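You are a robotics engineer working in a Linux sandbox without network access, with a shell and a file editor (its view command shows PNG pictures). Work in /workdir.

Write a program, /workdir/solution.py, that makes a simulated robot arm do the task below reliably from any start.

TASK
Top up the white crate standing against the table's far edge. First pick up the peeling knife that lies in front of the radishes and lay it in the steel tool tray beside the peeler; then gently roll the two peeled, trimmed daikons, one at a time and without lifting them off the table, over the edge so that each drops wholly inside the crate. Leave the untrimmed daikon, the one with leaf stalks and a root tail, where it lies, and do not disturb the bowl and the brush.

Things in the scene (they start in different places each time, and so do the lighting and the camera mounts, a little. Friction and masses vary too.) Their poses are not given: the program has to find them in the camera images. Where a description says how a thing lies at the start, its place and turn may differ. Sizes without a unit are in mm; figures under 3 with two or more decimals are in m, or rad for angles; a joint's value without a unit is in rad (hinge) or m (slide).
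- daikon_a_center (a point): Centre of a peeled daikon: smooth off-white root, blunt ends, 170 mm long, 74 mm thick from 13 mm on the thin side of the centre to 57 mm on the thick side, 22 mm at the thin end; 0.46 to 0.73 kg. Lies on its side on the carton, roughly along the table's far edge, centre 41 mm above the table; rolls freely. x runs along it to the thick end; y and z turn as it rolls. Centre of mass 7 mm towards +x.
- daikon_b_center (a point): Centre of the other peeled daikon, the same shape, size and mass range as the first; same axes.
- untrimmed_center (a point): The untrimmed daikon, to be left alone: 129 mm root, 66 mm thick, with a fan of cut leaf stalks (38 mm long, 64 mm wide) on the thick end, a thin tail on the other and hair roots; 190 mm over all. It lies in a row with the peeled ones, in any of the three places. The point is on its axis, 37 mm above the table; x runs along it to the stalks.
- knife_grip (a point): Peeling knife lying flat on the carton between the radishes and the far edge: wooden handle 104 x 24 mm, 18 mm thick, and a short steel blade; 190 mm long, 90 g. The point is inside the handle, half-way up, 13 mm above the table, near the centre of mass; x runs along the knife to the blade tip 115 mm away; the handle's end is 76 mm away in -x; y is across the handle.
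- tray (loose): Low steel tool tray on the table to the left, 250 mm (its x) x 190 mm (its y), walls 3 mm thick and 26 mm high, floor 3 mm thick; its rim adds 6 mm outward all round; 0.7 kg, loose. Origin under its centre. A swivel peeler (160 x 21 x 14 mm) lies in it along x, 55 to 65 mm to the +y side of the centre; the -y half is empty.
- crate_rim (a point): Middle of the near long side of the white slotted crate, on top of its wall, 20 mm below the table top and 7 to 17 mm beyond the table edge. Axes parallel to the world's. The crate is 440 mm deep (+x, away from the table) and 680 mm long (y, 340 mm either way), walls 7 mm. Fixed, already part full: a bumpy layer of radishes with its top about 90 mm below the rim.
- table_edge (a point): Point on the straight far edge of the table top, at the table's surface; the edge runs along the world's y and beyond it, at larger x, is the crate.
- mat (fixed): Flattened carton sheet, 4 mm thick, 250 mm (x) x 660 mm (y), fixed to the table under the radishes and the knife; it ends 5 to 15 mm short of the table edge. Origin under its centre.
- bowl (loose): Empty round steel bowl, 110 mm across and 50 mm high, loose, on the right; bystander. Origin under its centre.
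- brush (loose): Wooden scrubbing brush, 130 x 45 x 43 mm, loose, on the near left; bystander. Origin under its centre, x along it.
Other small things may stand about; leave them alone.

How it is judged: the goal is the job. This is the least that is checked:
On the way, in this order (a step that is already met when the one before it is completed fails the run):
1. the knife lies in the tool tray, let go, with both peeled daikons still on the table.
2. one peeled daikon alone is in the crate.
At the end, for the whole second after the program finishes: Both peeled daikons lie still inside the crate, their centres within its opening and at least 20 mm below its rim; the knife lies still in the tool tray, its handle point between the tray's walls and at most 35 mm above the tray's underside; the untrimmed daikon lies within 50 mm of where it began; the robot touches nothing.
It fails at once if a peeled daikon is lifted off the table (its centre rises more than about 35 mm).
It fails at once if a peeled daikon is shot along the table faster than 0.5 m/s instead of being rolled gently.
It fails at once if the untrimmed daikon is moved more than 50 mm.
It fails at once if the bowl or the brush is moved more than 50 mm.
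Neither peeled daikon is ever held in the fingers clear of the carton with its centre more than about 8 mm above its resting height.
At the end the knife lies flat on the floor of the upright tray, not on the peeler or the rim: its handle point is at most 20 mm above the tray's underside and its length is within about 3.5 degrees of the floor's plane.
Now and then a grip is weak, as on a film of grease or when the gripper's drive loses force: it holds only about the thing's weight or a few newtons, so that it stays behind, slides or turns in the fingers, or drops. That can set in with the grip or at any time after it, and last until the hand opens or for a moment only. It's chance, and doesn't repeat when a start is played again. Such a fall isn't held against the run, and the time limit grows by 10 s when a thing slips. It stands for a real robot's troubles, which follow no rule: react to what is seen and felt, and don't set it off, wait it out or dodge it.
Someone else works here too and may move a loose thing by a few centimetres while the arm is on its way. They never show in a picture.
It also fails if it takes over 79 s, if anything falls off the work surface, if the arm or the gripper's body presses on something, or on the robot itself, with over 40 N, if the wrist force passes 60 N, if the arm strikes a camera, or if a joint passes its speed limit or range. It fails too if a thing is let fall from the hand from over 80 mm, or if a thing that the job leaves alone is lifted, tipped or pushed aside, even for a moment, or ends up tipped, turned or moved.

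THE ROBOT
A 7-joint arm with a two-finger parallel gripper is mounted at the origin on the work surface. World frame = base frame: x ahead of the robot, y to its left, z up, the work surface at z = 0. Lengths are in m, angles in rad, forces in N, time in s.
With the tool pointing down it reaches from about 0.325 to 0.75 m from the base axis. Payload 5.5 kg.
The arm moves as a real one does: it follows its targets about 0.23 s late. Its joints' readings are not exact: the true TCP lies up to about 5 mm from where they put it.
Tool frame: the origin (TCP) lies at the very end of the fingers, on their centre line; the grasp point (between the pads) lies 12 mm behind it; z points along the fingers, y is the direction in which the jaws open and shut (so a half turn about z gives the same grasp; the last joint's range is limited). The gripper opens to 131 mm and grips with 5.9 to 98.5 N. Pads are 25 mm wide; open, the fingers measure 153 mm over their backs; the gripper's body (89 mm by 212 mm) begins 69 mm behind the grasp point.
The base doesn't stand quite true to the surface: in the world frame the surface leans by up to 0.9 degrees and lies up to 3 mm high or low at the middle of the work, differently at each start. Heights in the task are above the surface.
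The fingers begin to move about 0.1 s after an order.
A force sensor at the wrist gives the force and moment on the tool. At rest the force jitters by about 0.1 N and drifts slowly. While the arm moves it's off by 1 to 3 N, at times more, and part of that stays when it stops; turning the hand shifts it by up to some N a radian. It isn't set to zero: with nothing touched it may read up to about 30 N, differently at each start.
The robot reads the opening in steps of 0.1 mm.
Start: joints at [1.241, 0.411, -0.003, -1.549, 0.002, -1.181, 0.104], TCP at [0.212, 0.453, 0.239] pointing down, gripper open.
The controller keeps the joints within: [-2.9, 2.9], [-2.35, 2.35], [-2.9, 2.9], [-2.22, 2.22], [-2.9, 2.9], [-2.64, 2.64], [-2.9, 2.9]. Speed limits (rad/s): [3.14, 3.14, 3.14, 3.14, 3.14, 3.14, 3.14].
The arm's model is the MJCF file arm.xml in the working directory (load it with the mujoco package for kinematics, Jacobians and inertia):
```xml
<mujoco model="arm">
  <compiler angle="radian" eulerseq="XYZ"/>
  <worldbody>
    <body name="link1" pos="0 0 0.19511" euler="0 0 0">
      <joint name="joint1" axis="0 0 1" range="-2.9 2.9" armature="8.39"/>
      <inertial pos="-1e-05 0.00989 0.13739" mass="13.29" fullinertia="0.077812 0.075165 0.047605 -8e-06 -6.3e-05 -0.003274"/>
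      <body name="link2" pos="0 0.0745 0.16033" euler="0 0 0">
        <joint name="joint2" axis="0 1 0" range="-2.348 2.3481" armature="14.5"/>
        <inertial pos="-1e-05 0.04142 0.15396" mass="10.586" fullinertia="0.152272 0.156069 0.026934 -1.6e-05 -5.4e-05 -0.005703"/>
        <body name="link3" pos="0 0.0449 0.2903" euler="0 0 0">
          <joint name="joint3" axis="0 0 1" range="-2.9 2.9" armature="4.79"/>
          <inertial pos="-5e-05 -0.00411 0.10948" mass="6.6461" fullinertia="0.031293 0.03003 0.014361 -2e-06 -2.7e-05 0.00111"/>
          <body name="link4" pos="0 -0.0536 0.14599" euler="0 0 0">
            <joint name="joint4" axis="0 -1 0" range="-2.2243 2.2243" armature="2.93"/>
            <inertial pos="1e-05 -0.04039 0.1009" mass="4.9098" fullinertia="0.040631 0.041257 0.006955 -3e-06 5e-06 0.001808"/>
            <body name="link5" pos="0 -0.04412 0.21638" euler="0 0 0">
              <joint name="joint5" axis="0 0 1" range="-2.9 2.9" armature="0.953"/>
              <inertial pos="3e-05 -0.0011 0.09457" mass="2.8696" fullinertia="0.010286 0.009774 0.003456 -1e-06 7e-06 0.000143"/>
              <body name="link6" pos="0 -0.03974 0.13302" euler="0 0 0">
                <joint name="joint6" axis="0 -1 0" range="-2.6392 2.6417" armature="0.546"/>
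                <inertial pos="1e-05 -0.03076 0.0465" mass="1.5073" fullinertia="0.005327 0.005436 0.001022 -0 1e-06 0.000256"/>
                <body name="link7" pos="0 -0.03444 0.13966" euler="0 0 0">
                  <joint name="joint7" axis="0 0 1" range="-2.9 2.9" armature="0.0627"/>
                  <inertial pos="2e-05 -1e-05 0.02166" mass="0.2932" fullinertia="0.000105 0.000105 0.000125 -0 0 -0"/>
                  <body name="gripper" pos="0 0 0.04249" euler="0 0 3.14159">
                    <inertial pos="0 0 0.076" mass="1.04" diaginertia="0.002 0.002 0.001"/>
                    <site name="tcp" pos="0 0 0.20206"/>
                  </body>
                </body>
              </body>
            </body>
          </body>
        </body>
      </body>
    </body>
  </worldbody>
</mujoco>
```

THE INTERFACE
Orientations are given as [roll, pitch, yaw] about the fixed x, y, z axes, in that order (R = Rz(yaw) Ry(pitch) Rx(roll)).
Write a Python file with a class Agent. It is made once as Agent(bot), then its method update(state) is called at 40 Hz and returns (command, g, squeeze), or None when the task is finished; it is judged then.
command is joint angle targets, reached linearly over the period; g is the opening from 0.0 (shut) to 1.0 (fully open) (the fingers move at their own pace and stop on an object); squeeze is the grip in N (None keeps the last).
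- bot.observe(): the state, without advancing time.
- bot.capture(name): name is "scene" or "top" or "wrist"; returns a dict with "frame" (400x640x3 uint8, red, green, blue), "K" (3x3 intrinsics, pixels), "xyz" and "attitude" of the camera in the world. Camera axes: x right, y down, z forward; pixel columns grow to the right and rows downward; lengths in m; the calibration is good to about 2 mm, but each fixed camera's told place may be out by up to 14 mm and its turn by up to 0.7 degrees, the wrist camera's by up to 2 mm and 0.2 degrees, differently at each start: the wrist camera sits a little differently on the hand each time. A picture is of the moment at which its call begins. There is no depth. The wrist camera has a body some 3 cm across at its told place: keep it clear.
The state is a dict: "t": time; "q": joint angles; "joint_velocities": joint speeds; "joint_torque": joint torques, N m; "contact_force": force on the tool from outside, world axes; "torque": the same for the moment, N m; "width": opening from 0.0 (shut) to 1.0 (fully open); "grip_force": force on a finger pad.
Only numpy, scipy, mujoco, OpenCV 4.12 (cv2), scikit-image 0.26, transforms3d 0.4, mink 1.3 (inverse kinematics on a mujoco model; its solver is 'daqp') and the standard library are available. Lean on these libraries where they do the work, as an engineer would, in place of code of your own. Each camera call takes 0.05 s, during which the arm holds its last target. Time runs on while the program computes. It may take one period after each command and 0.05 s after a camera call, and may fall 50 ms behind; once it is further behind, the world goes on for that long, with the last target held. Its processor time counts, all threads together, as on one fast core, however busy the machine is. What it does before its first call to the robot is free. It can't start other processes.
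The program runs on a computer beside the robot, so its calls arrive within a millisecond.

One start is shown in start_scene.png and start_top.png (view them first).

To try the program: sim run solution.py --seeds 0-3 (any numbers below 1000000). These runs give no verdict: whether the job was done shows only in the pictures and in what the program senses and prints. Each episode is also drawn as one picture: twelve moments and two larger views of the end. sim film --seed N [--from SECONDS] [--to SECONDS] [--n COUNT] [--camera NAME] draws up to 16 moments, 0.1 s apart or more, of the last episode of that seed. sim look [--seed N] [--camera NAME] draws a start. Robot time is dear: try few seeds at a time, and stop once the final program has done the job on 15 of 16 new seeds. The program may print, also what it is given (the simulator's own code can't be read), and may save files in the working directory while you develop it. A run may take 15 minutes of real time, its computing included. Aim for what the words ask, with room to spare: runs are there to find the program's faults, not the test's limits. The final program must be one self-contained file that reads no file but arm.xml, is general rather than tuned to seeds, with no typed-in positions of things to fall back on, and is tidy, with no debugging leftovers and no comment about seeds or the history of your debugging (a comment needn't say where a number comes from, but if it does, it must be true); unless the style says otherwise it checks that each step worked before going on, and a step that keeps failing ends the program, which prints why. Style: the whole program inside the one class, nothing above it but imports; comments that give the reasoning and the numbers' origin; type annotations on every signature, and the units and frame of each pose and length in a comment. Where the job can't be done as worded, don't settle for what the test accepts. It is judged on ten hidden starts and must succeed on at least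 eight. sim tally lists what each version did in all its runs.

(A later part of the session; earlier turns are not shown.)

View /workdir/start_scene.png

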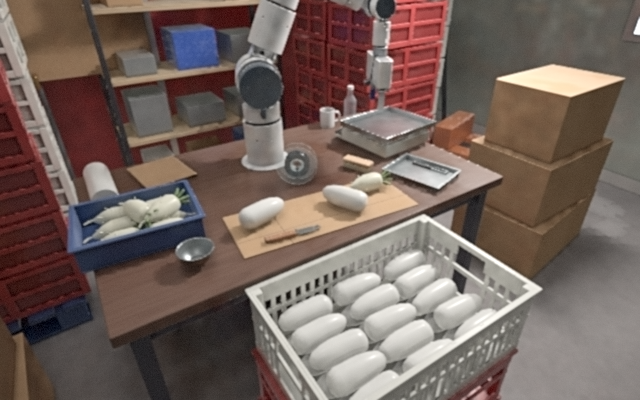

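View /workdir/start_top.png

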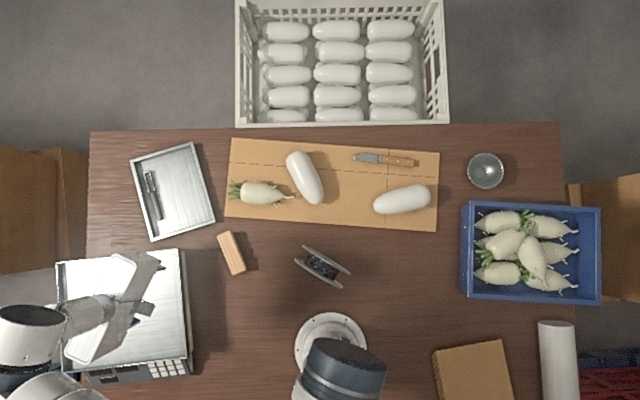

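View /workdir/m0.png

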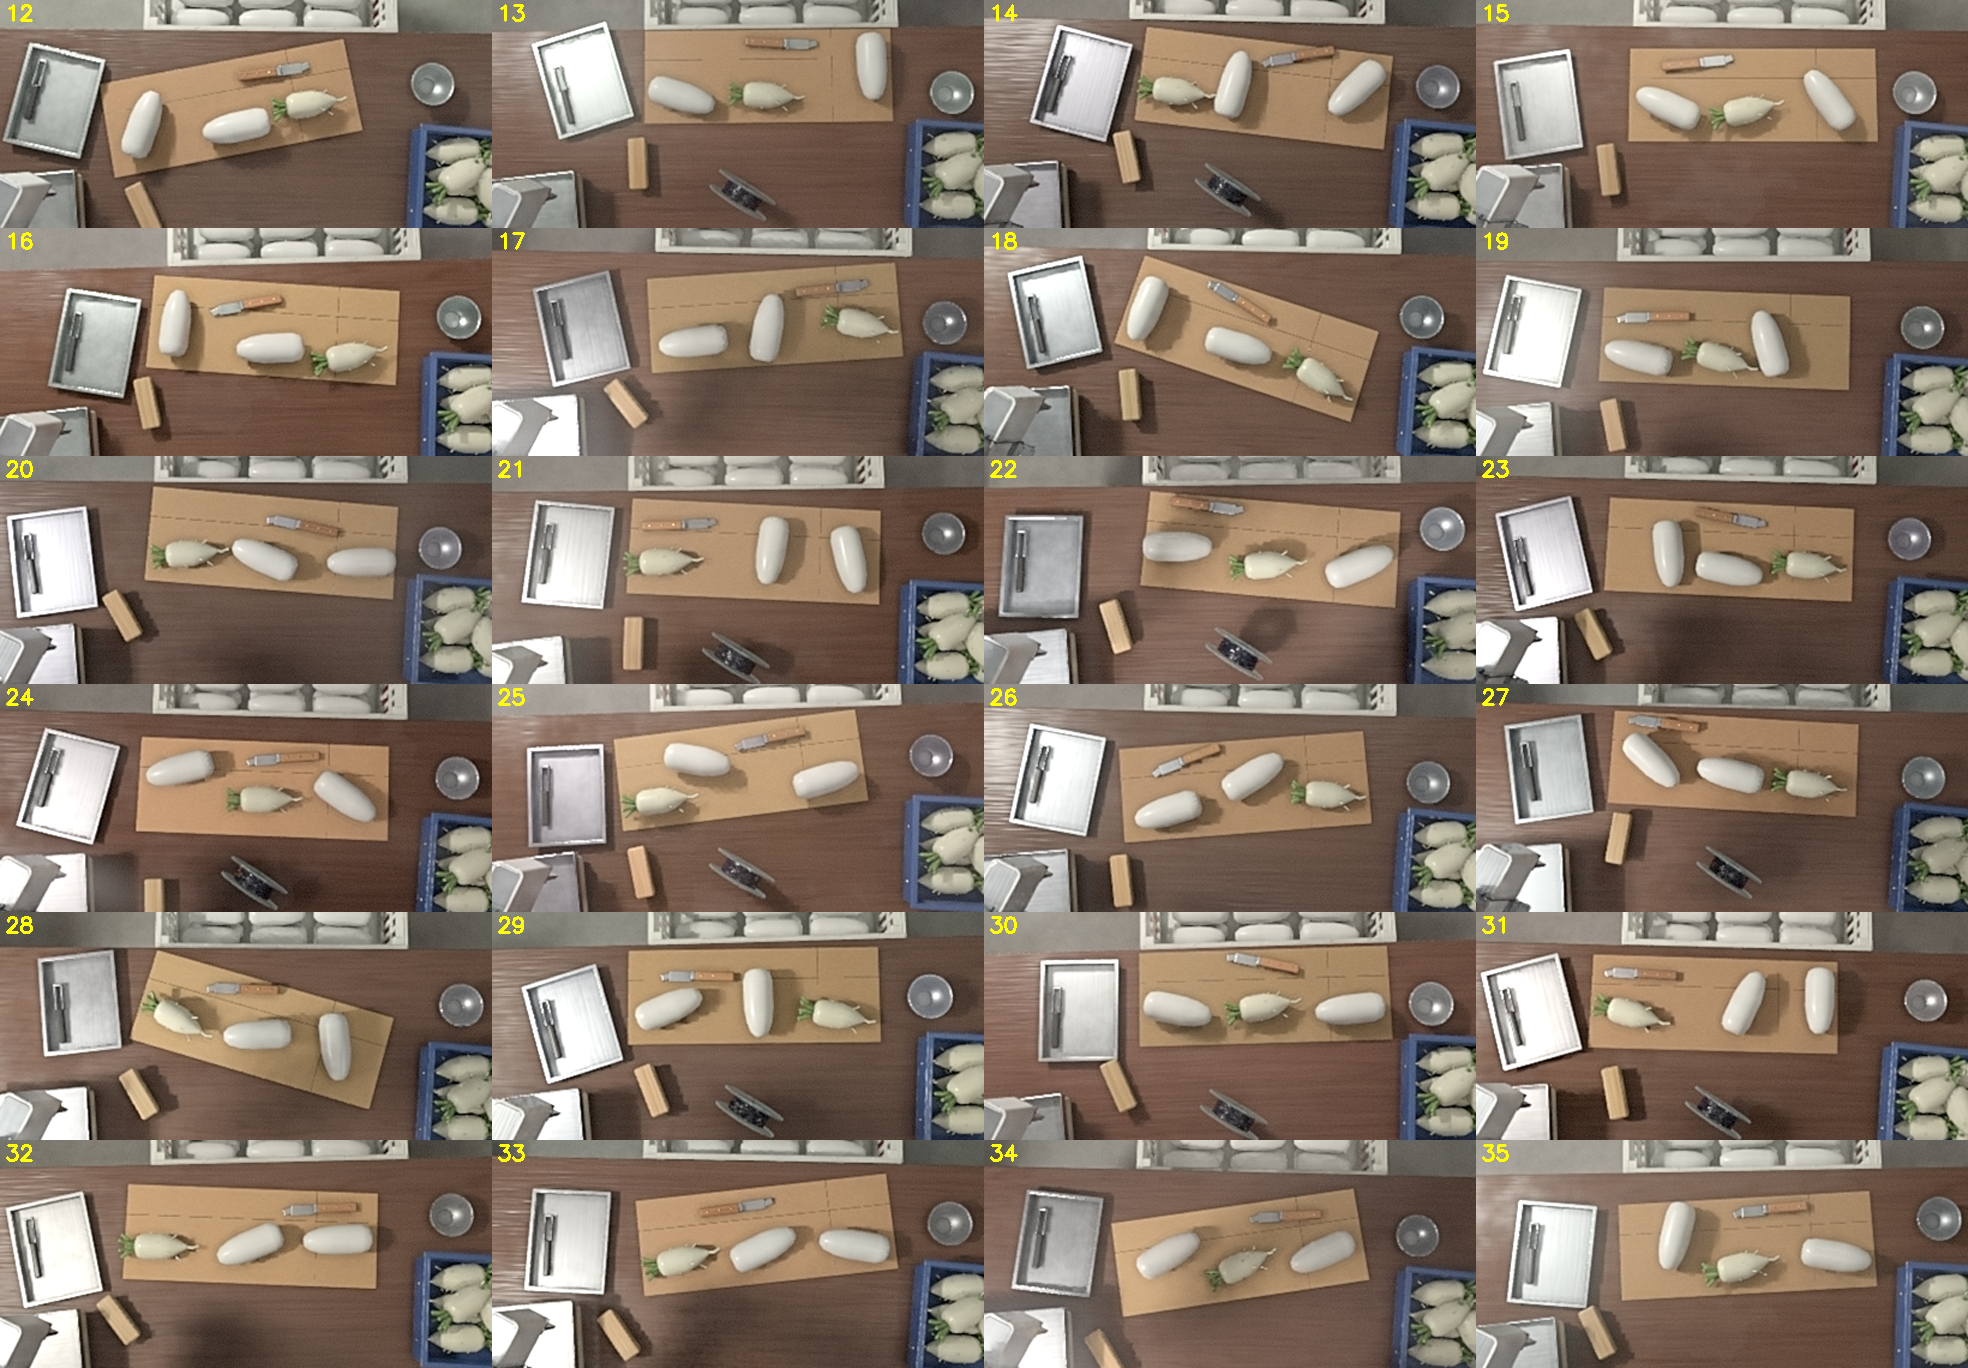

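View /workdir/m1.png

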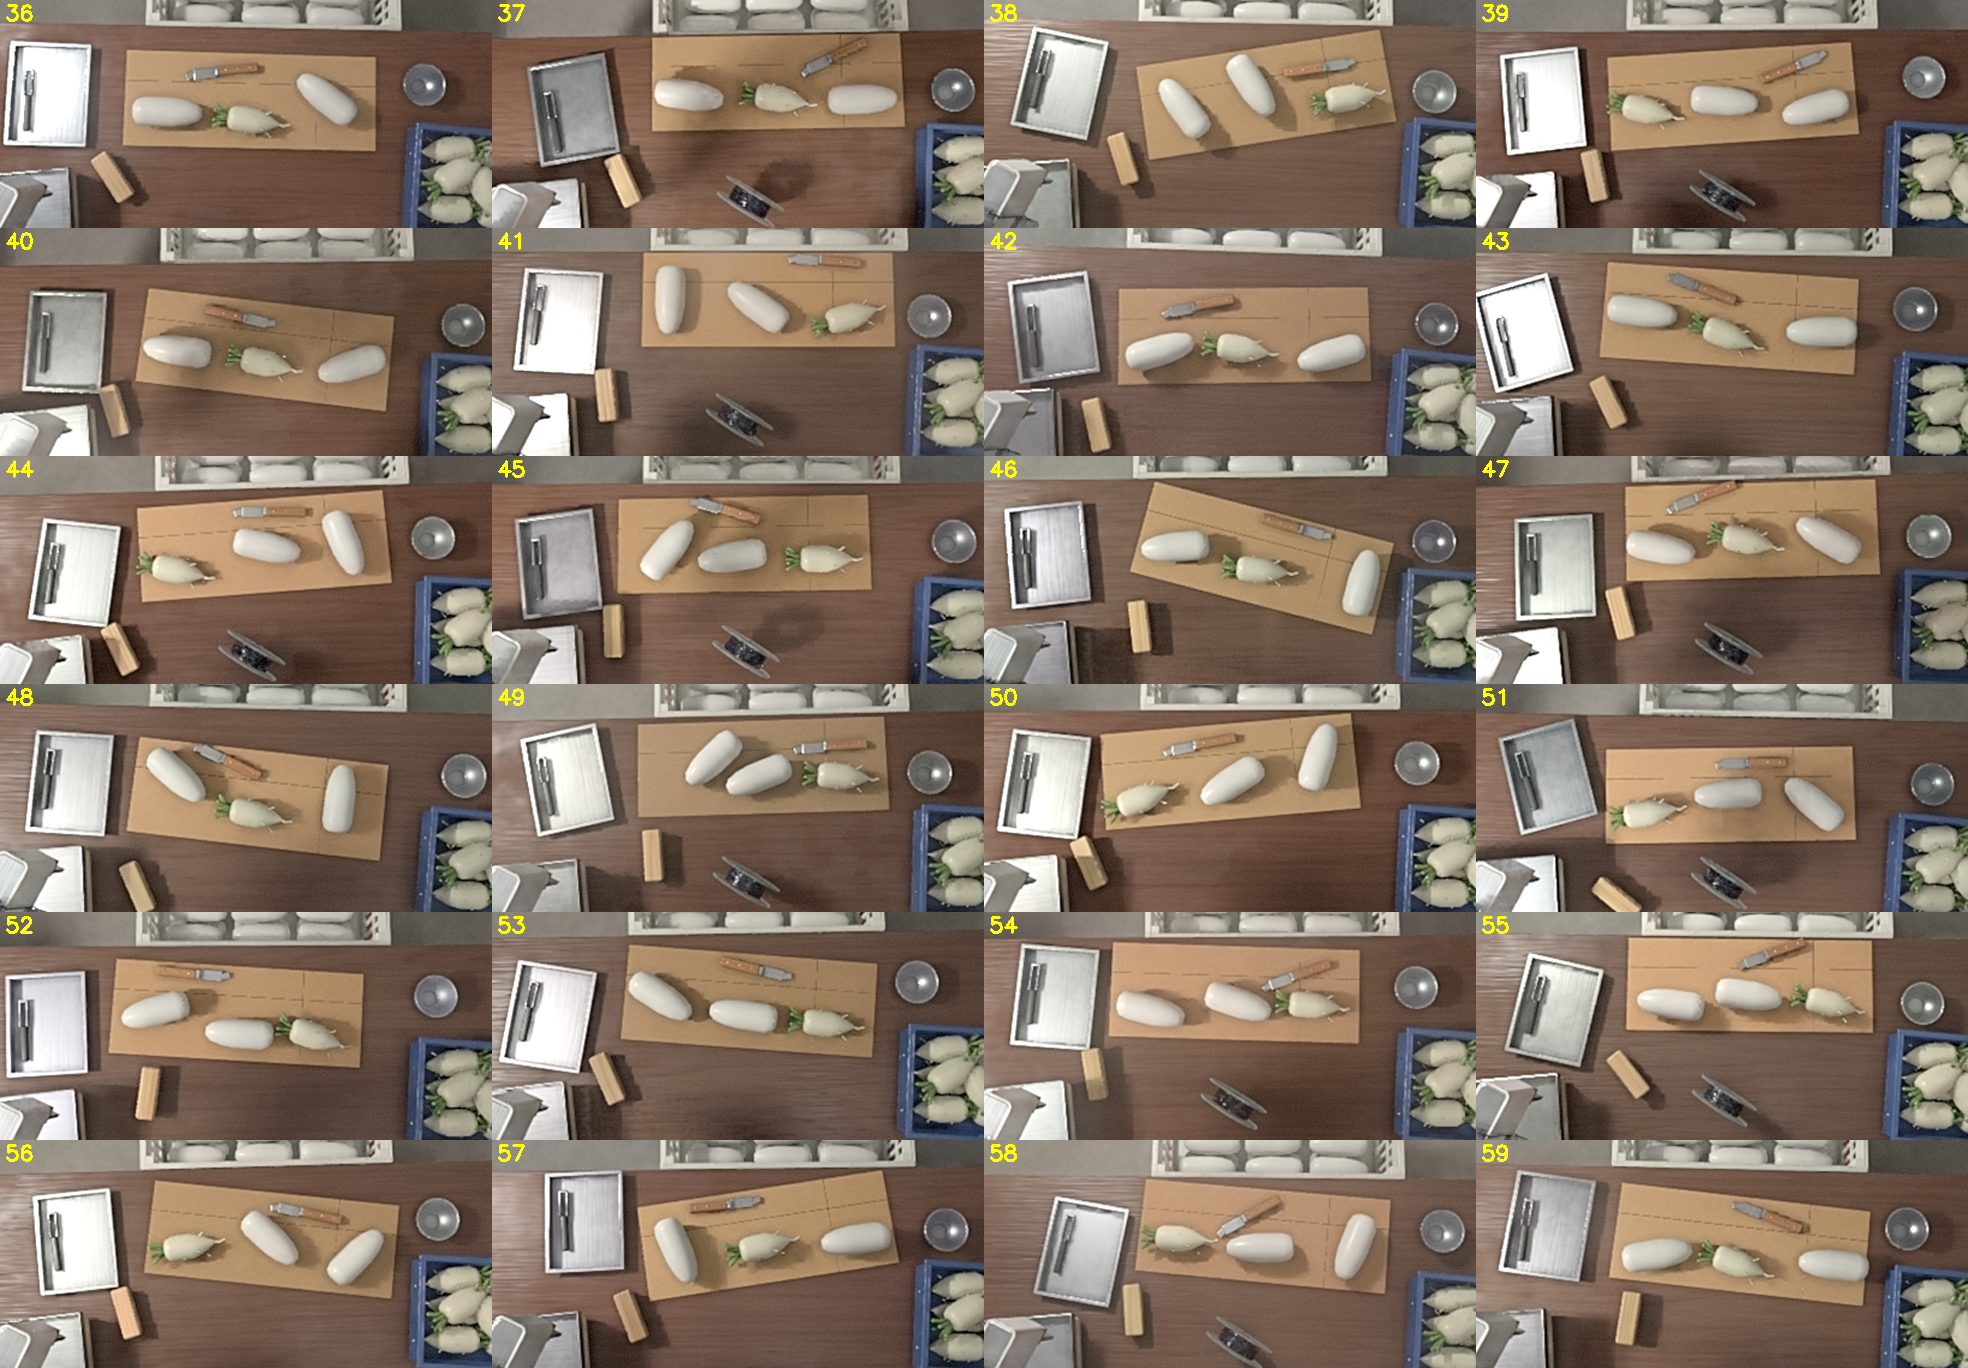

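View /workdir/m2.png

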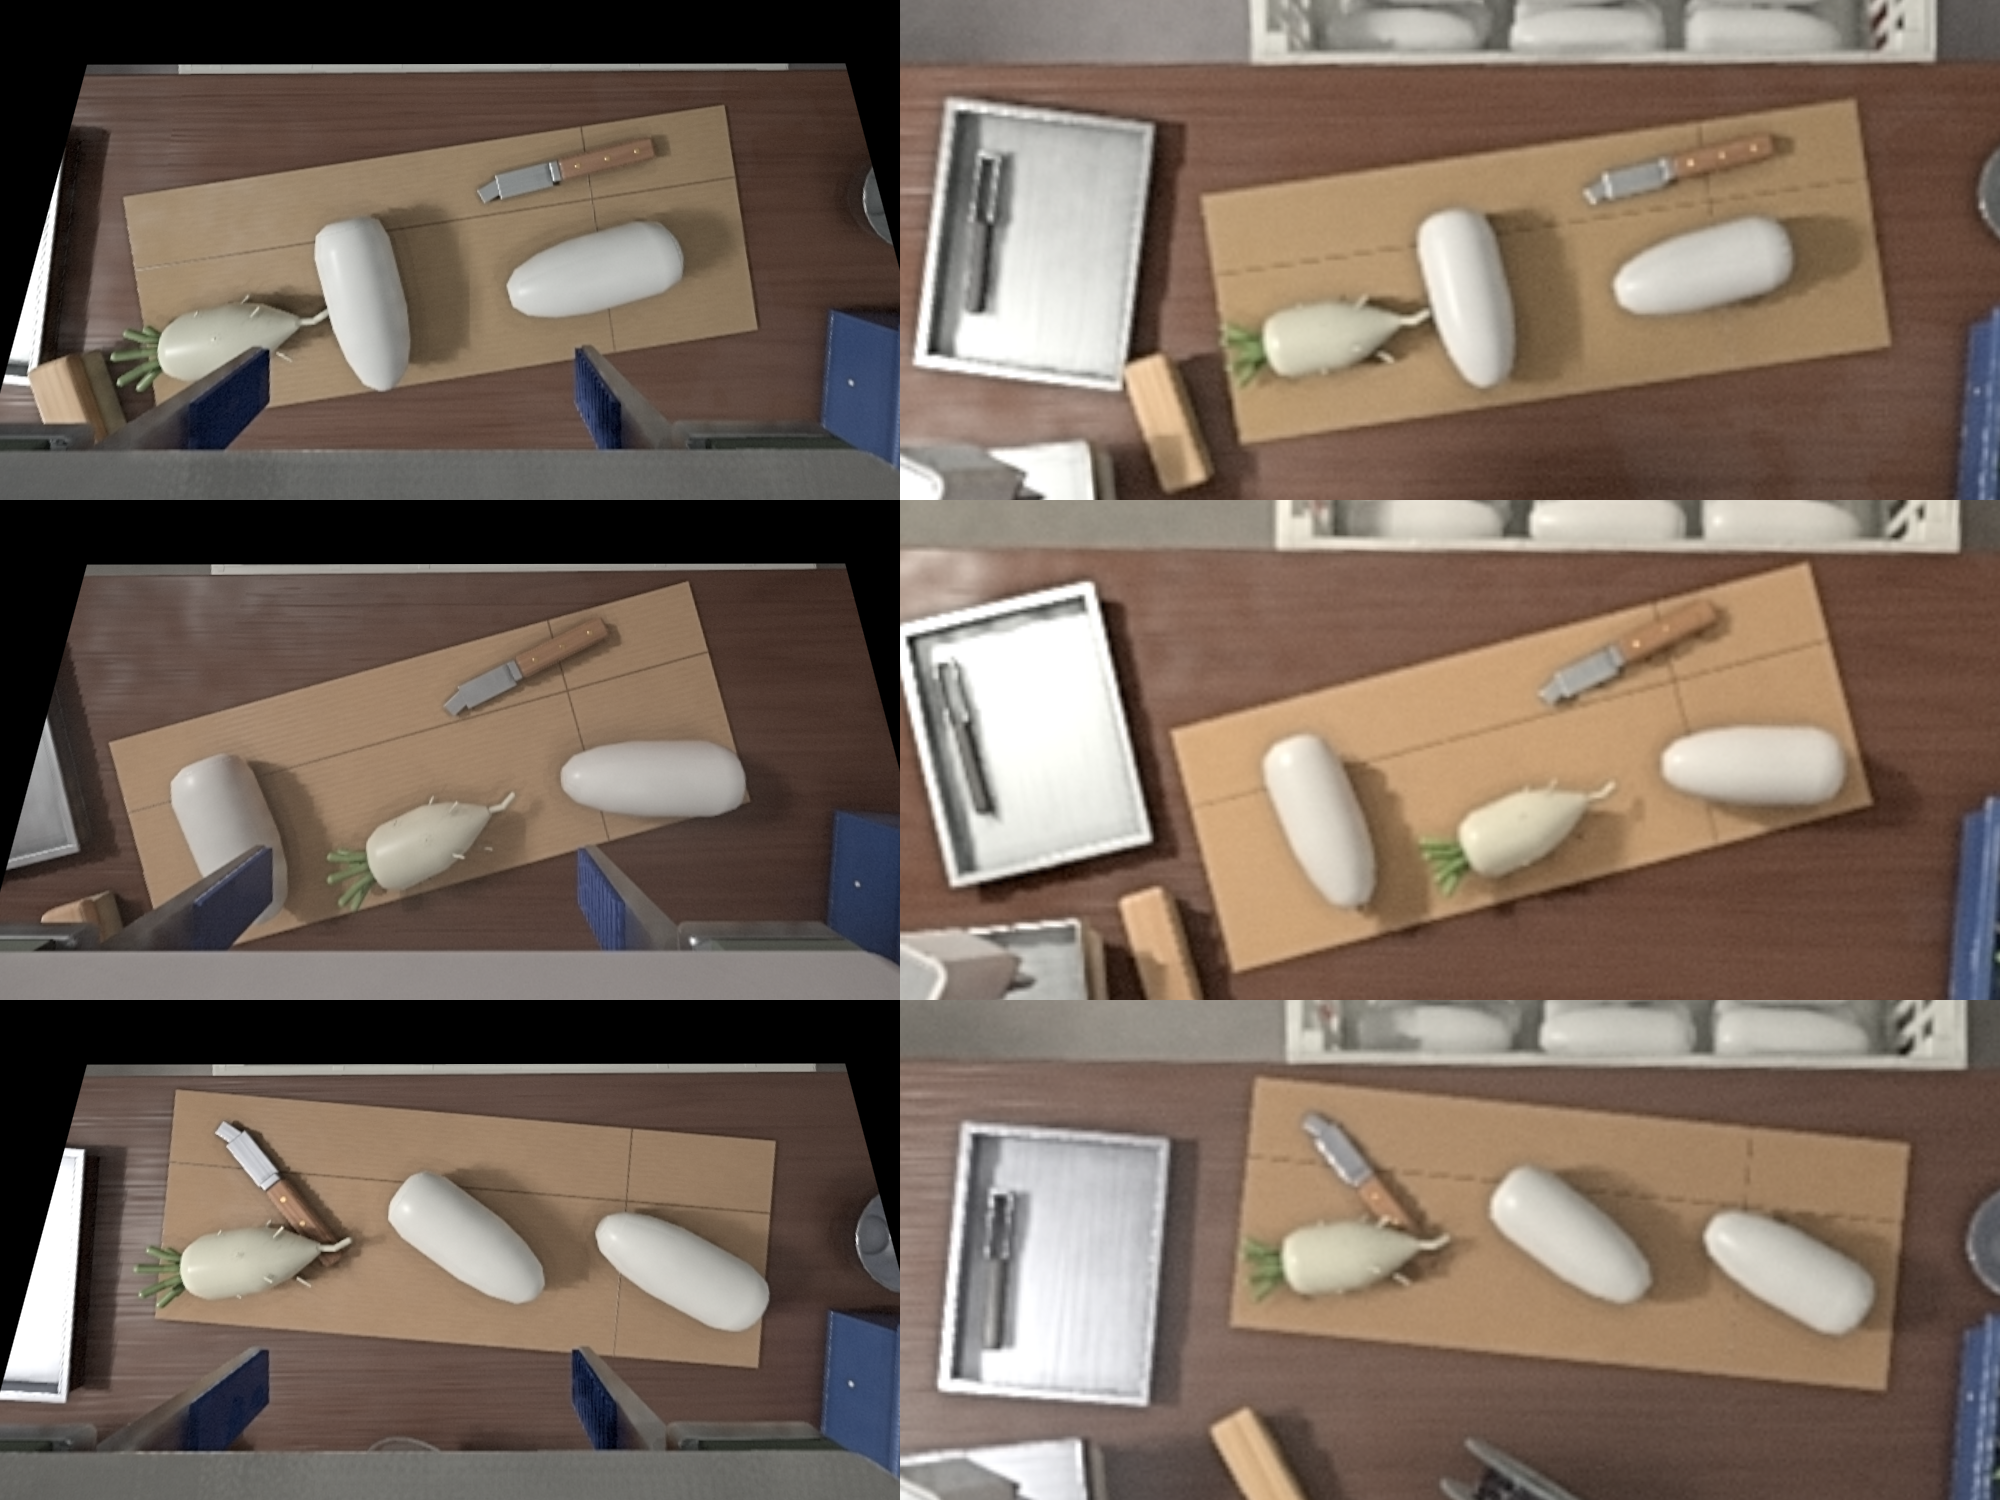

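```bash
cd /workdir; for s in 1 2 5 6 16 22 24 37 54 58 34 45; do sim look --seed $s --camera wrist >/dev/null; done; cat > dev/col.py <<'E'
import cv2,numpy as np,glob,pickle
rows=[]
def feats(f):
    l=np.log(cv2.GaussianBlur(f.astype(np.float32),(0,0),.7)+4)
    a=l[...,0]-l[...,1];b=l[...,1]-l[...,2]
    cm=lambda v,lo,hi:cv2.applyColorMap(np.uint8(np.clip((v-lo)/(hi-lo),0,1)*255),cv2.COLORMAP_TURBO)
    return np.hstack([f[...,::-1],cm(a,-.2,.6),cm(b,-.2,.6)])[:300]
for f in sorted(glob.glob('dev/d_*.pkl')):
    P,L=pickle.load(open(f,'rb'))
    rows+=[feats(P[3]['frame']),feats(P[2]['frame'])]
cv2.imwrite('m0.png',np.vstack(rows))
ims=[cv2.imread(f'pics/look_{i}.png')[:300] for i in range(62,74)]
cv2.imwrite('m1.png',np.vstack([np.hstack(ims[i*3:i*3+3]) for i in range(4)]))
def lc(p): l=np.log(p+4.);return np.round([l[0]-l[1],l[1]-l[2],p[1]],2)
for i in range(2,62,3):
    im=cv2.imread(f'pics/look_{i}.png')[...,::-1]
    px=im[130:240,230:430].reshape(-1,3).astype(float);l=np.log(px+4);a=l[:,0]-l[:,1];b=l[:,1]-l[:,2]
    print(i-2,'mat',lc(np.median(px[(b>.25)&(px[:,1]>100)],0)),'white',lc(np.median(px[(abs(b)<.1)&(abs(a)<.1)],0)),'table',lc(np.median(im[250:300,360:440].reshape(-1,3),0)),lc(np.median(im[134:140,110:200].reshape(-1,3),0)))
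E
python dev/col.py
```

View /workdir/m0.png

View /workdir/m1.png

```text
0 mat [  0.23   0.29 157.  ] white [1.00e-02 6.00e-02 2.16e+02] table [ 0.21  0.14 88.  ] [  0.16   0.13 108.  ]
3 mat [  0.21   0.28 130.  ] white [3.00e-02 6.00e-02 1.93e+02] table [ 0.24  0.15 82.  ] [1.90e-01 1.20e-01 1.21e+02]
6 mat [  0.18   0.29 136.  ] white [2.e-02 4.e-02 2.e+02] table [ 0.29  0.17 67.  ] [  0.26   0.16 100.  ]
9 mat [  0.2    0.27 133.  ] white [2.00e-02 5.00e-02 1.98e+02] table [ 0.24  0.12 65.  ] [1.70e-01 8.00e-02 1.07e+02]
12 mat [  0.21   0.26 147.  ] white [4.00e-02 6.00e-02 1.91e+02] table [ 0.22  0.15 83.  ] [  0.17   0.12 113.  ]
15 mat [  0.2    0.27 147.  ] white [2.00e-02 6.00e-02 2.07e+02] table [ 0.3  0.2 73. ] [1.700e-01 1.100e-01 1.195e+02]
18 mat [  0.2    0.26 143.  ] white [0.00e+00 6.00e-02 2.01e+02] table [ 0.24  0.18 81.  ] [8.00e-02 6.00e-02 1.56e+02]
21 mat [  0.2    0.26 139.  ] white [2.00e-02 6.00e-02 1.98e+02] table [ 0.31  0.22 68.  ] [1.7e-01 1.0e-01 1.1e+02]
24 mat [  0.24   0.28 144.  ] white [3.0e-02 5.0e-02 1.9e+02] table [ 0.34  0.2  52.  ] [ 0.24  0.12 97.  ]
27 mat [  0.24   0.28 128.  ] white [1.00e-02 5.00e-02 1.97e+02] table [ 0.24  0.15 76.  ] [3.000e-02 3.000e-02 1.315e+02]
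30 mat [  0.19   0.29 140.  ] white [3.e-02 6.e-02 2.e+02] table [ 0.32  0.16 77.  ] [7.00e-02 6.00e-02 1.44e+02]
33 mat [  0.22   0.28 143.5 ] white [1.00e-02 5.00e-02 1.97e+02] table [ 0.23  0.15 68.  ] [  0.22   0.15 102.  ]
36 mat [  0.2    0.28 140.  ] white [3.00e-02 5.00e-02 1.89e+02] table [ 0.33  0.2  73.  ] [  0.22   0.11 105.  ]
39 mat [  0.2   0.3 142. ] white [3.00e-02 6.00e-02 1.92e+02] table [ 0.34  0.2  62.  ] [ 0.24  0.13 95.5 ]
42 mat [  0.21   0.26 131.  ] white [2.00e-02 5.00e-02 1.96e+02] table [ 0.26  0.15 76.  ] [1.40e-01 8.00e-02 1.34e+02]
45 mat [  0.22   0.31 122.  ] white [2.0e-02 6.0e-02 1.8e+02] table [ 0.27  0.18 82.  ] [  0.29   0.2  102.  ]
48 mat [  0.21   0.28 143.  ] white [1.00e-02 5.00e-02 2.02e+02] table [ 0.23  0.15 66.  ] [  0.2    0.12 109.  ]
51 mat [  0.22   0.28 134.  ] white [2.0e-02 5.0e-02 1.8e+02] table [ 0.25  0.15 83.  ] [  0.25   0.16 100.  ]
54 mat [  0.23   0.27 142.  ] white [4.00e-02 6.00e-02 2.08e+02] table [ 0.33  0.21 55.  ] [3.000e-02 3.000e-02 1.505e+02]
57 mat [  0.2    0.31 143.  ] white [2.0e-02 5.0e-02 1.9e+02] table [ 0.26  0.13 76.  ] [1.30e-01 7.00e-02 1.46e+02]
```

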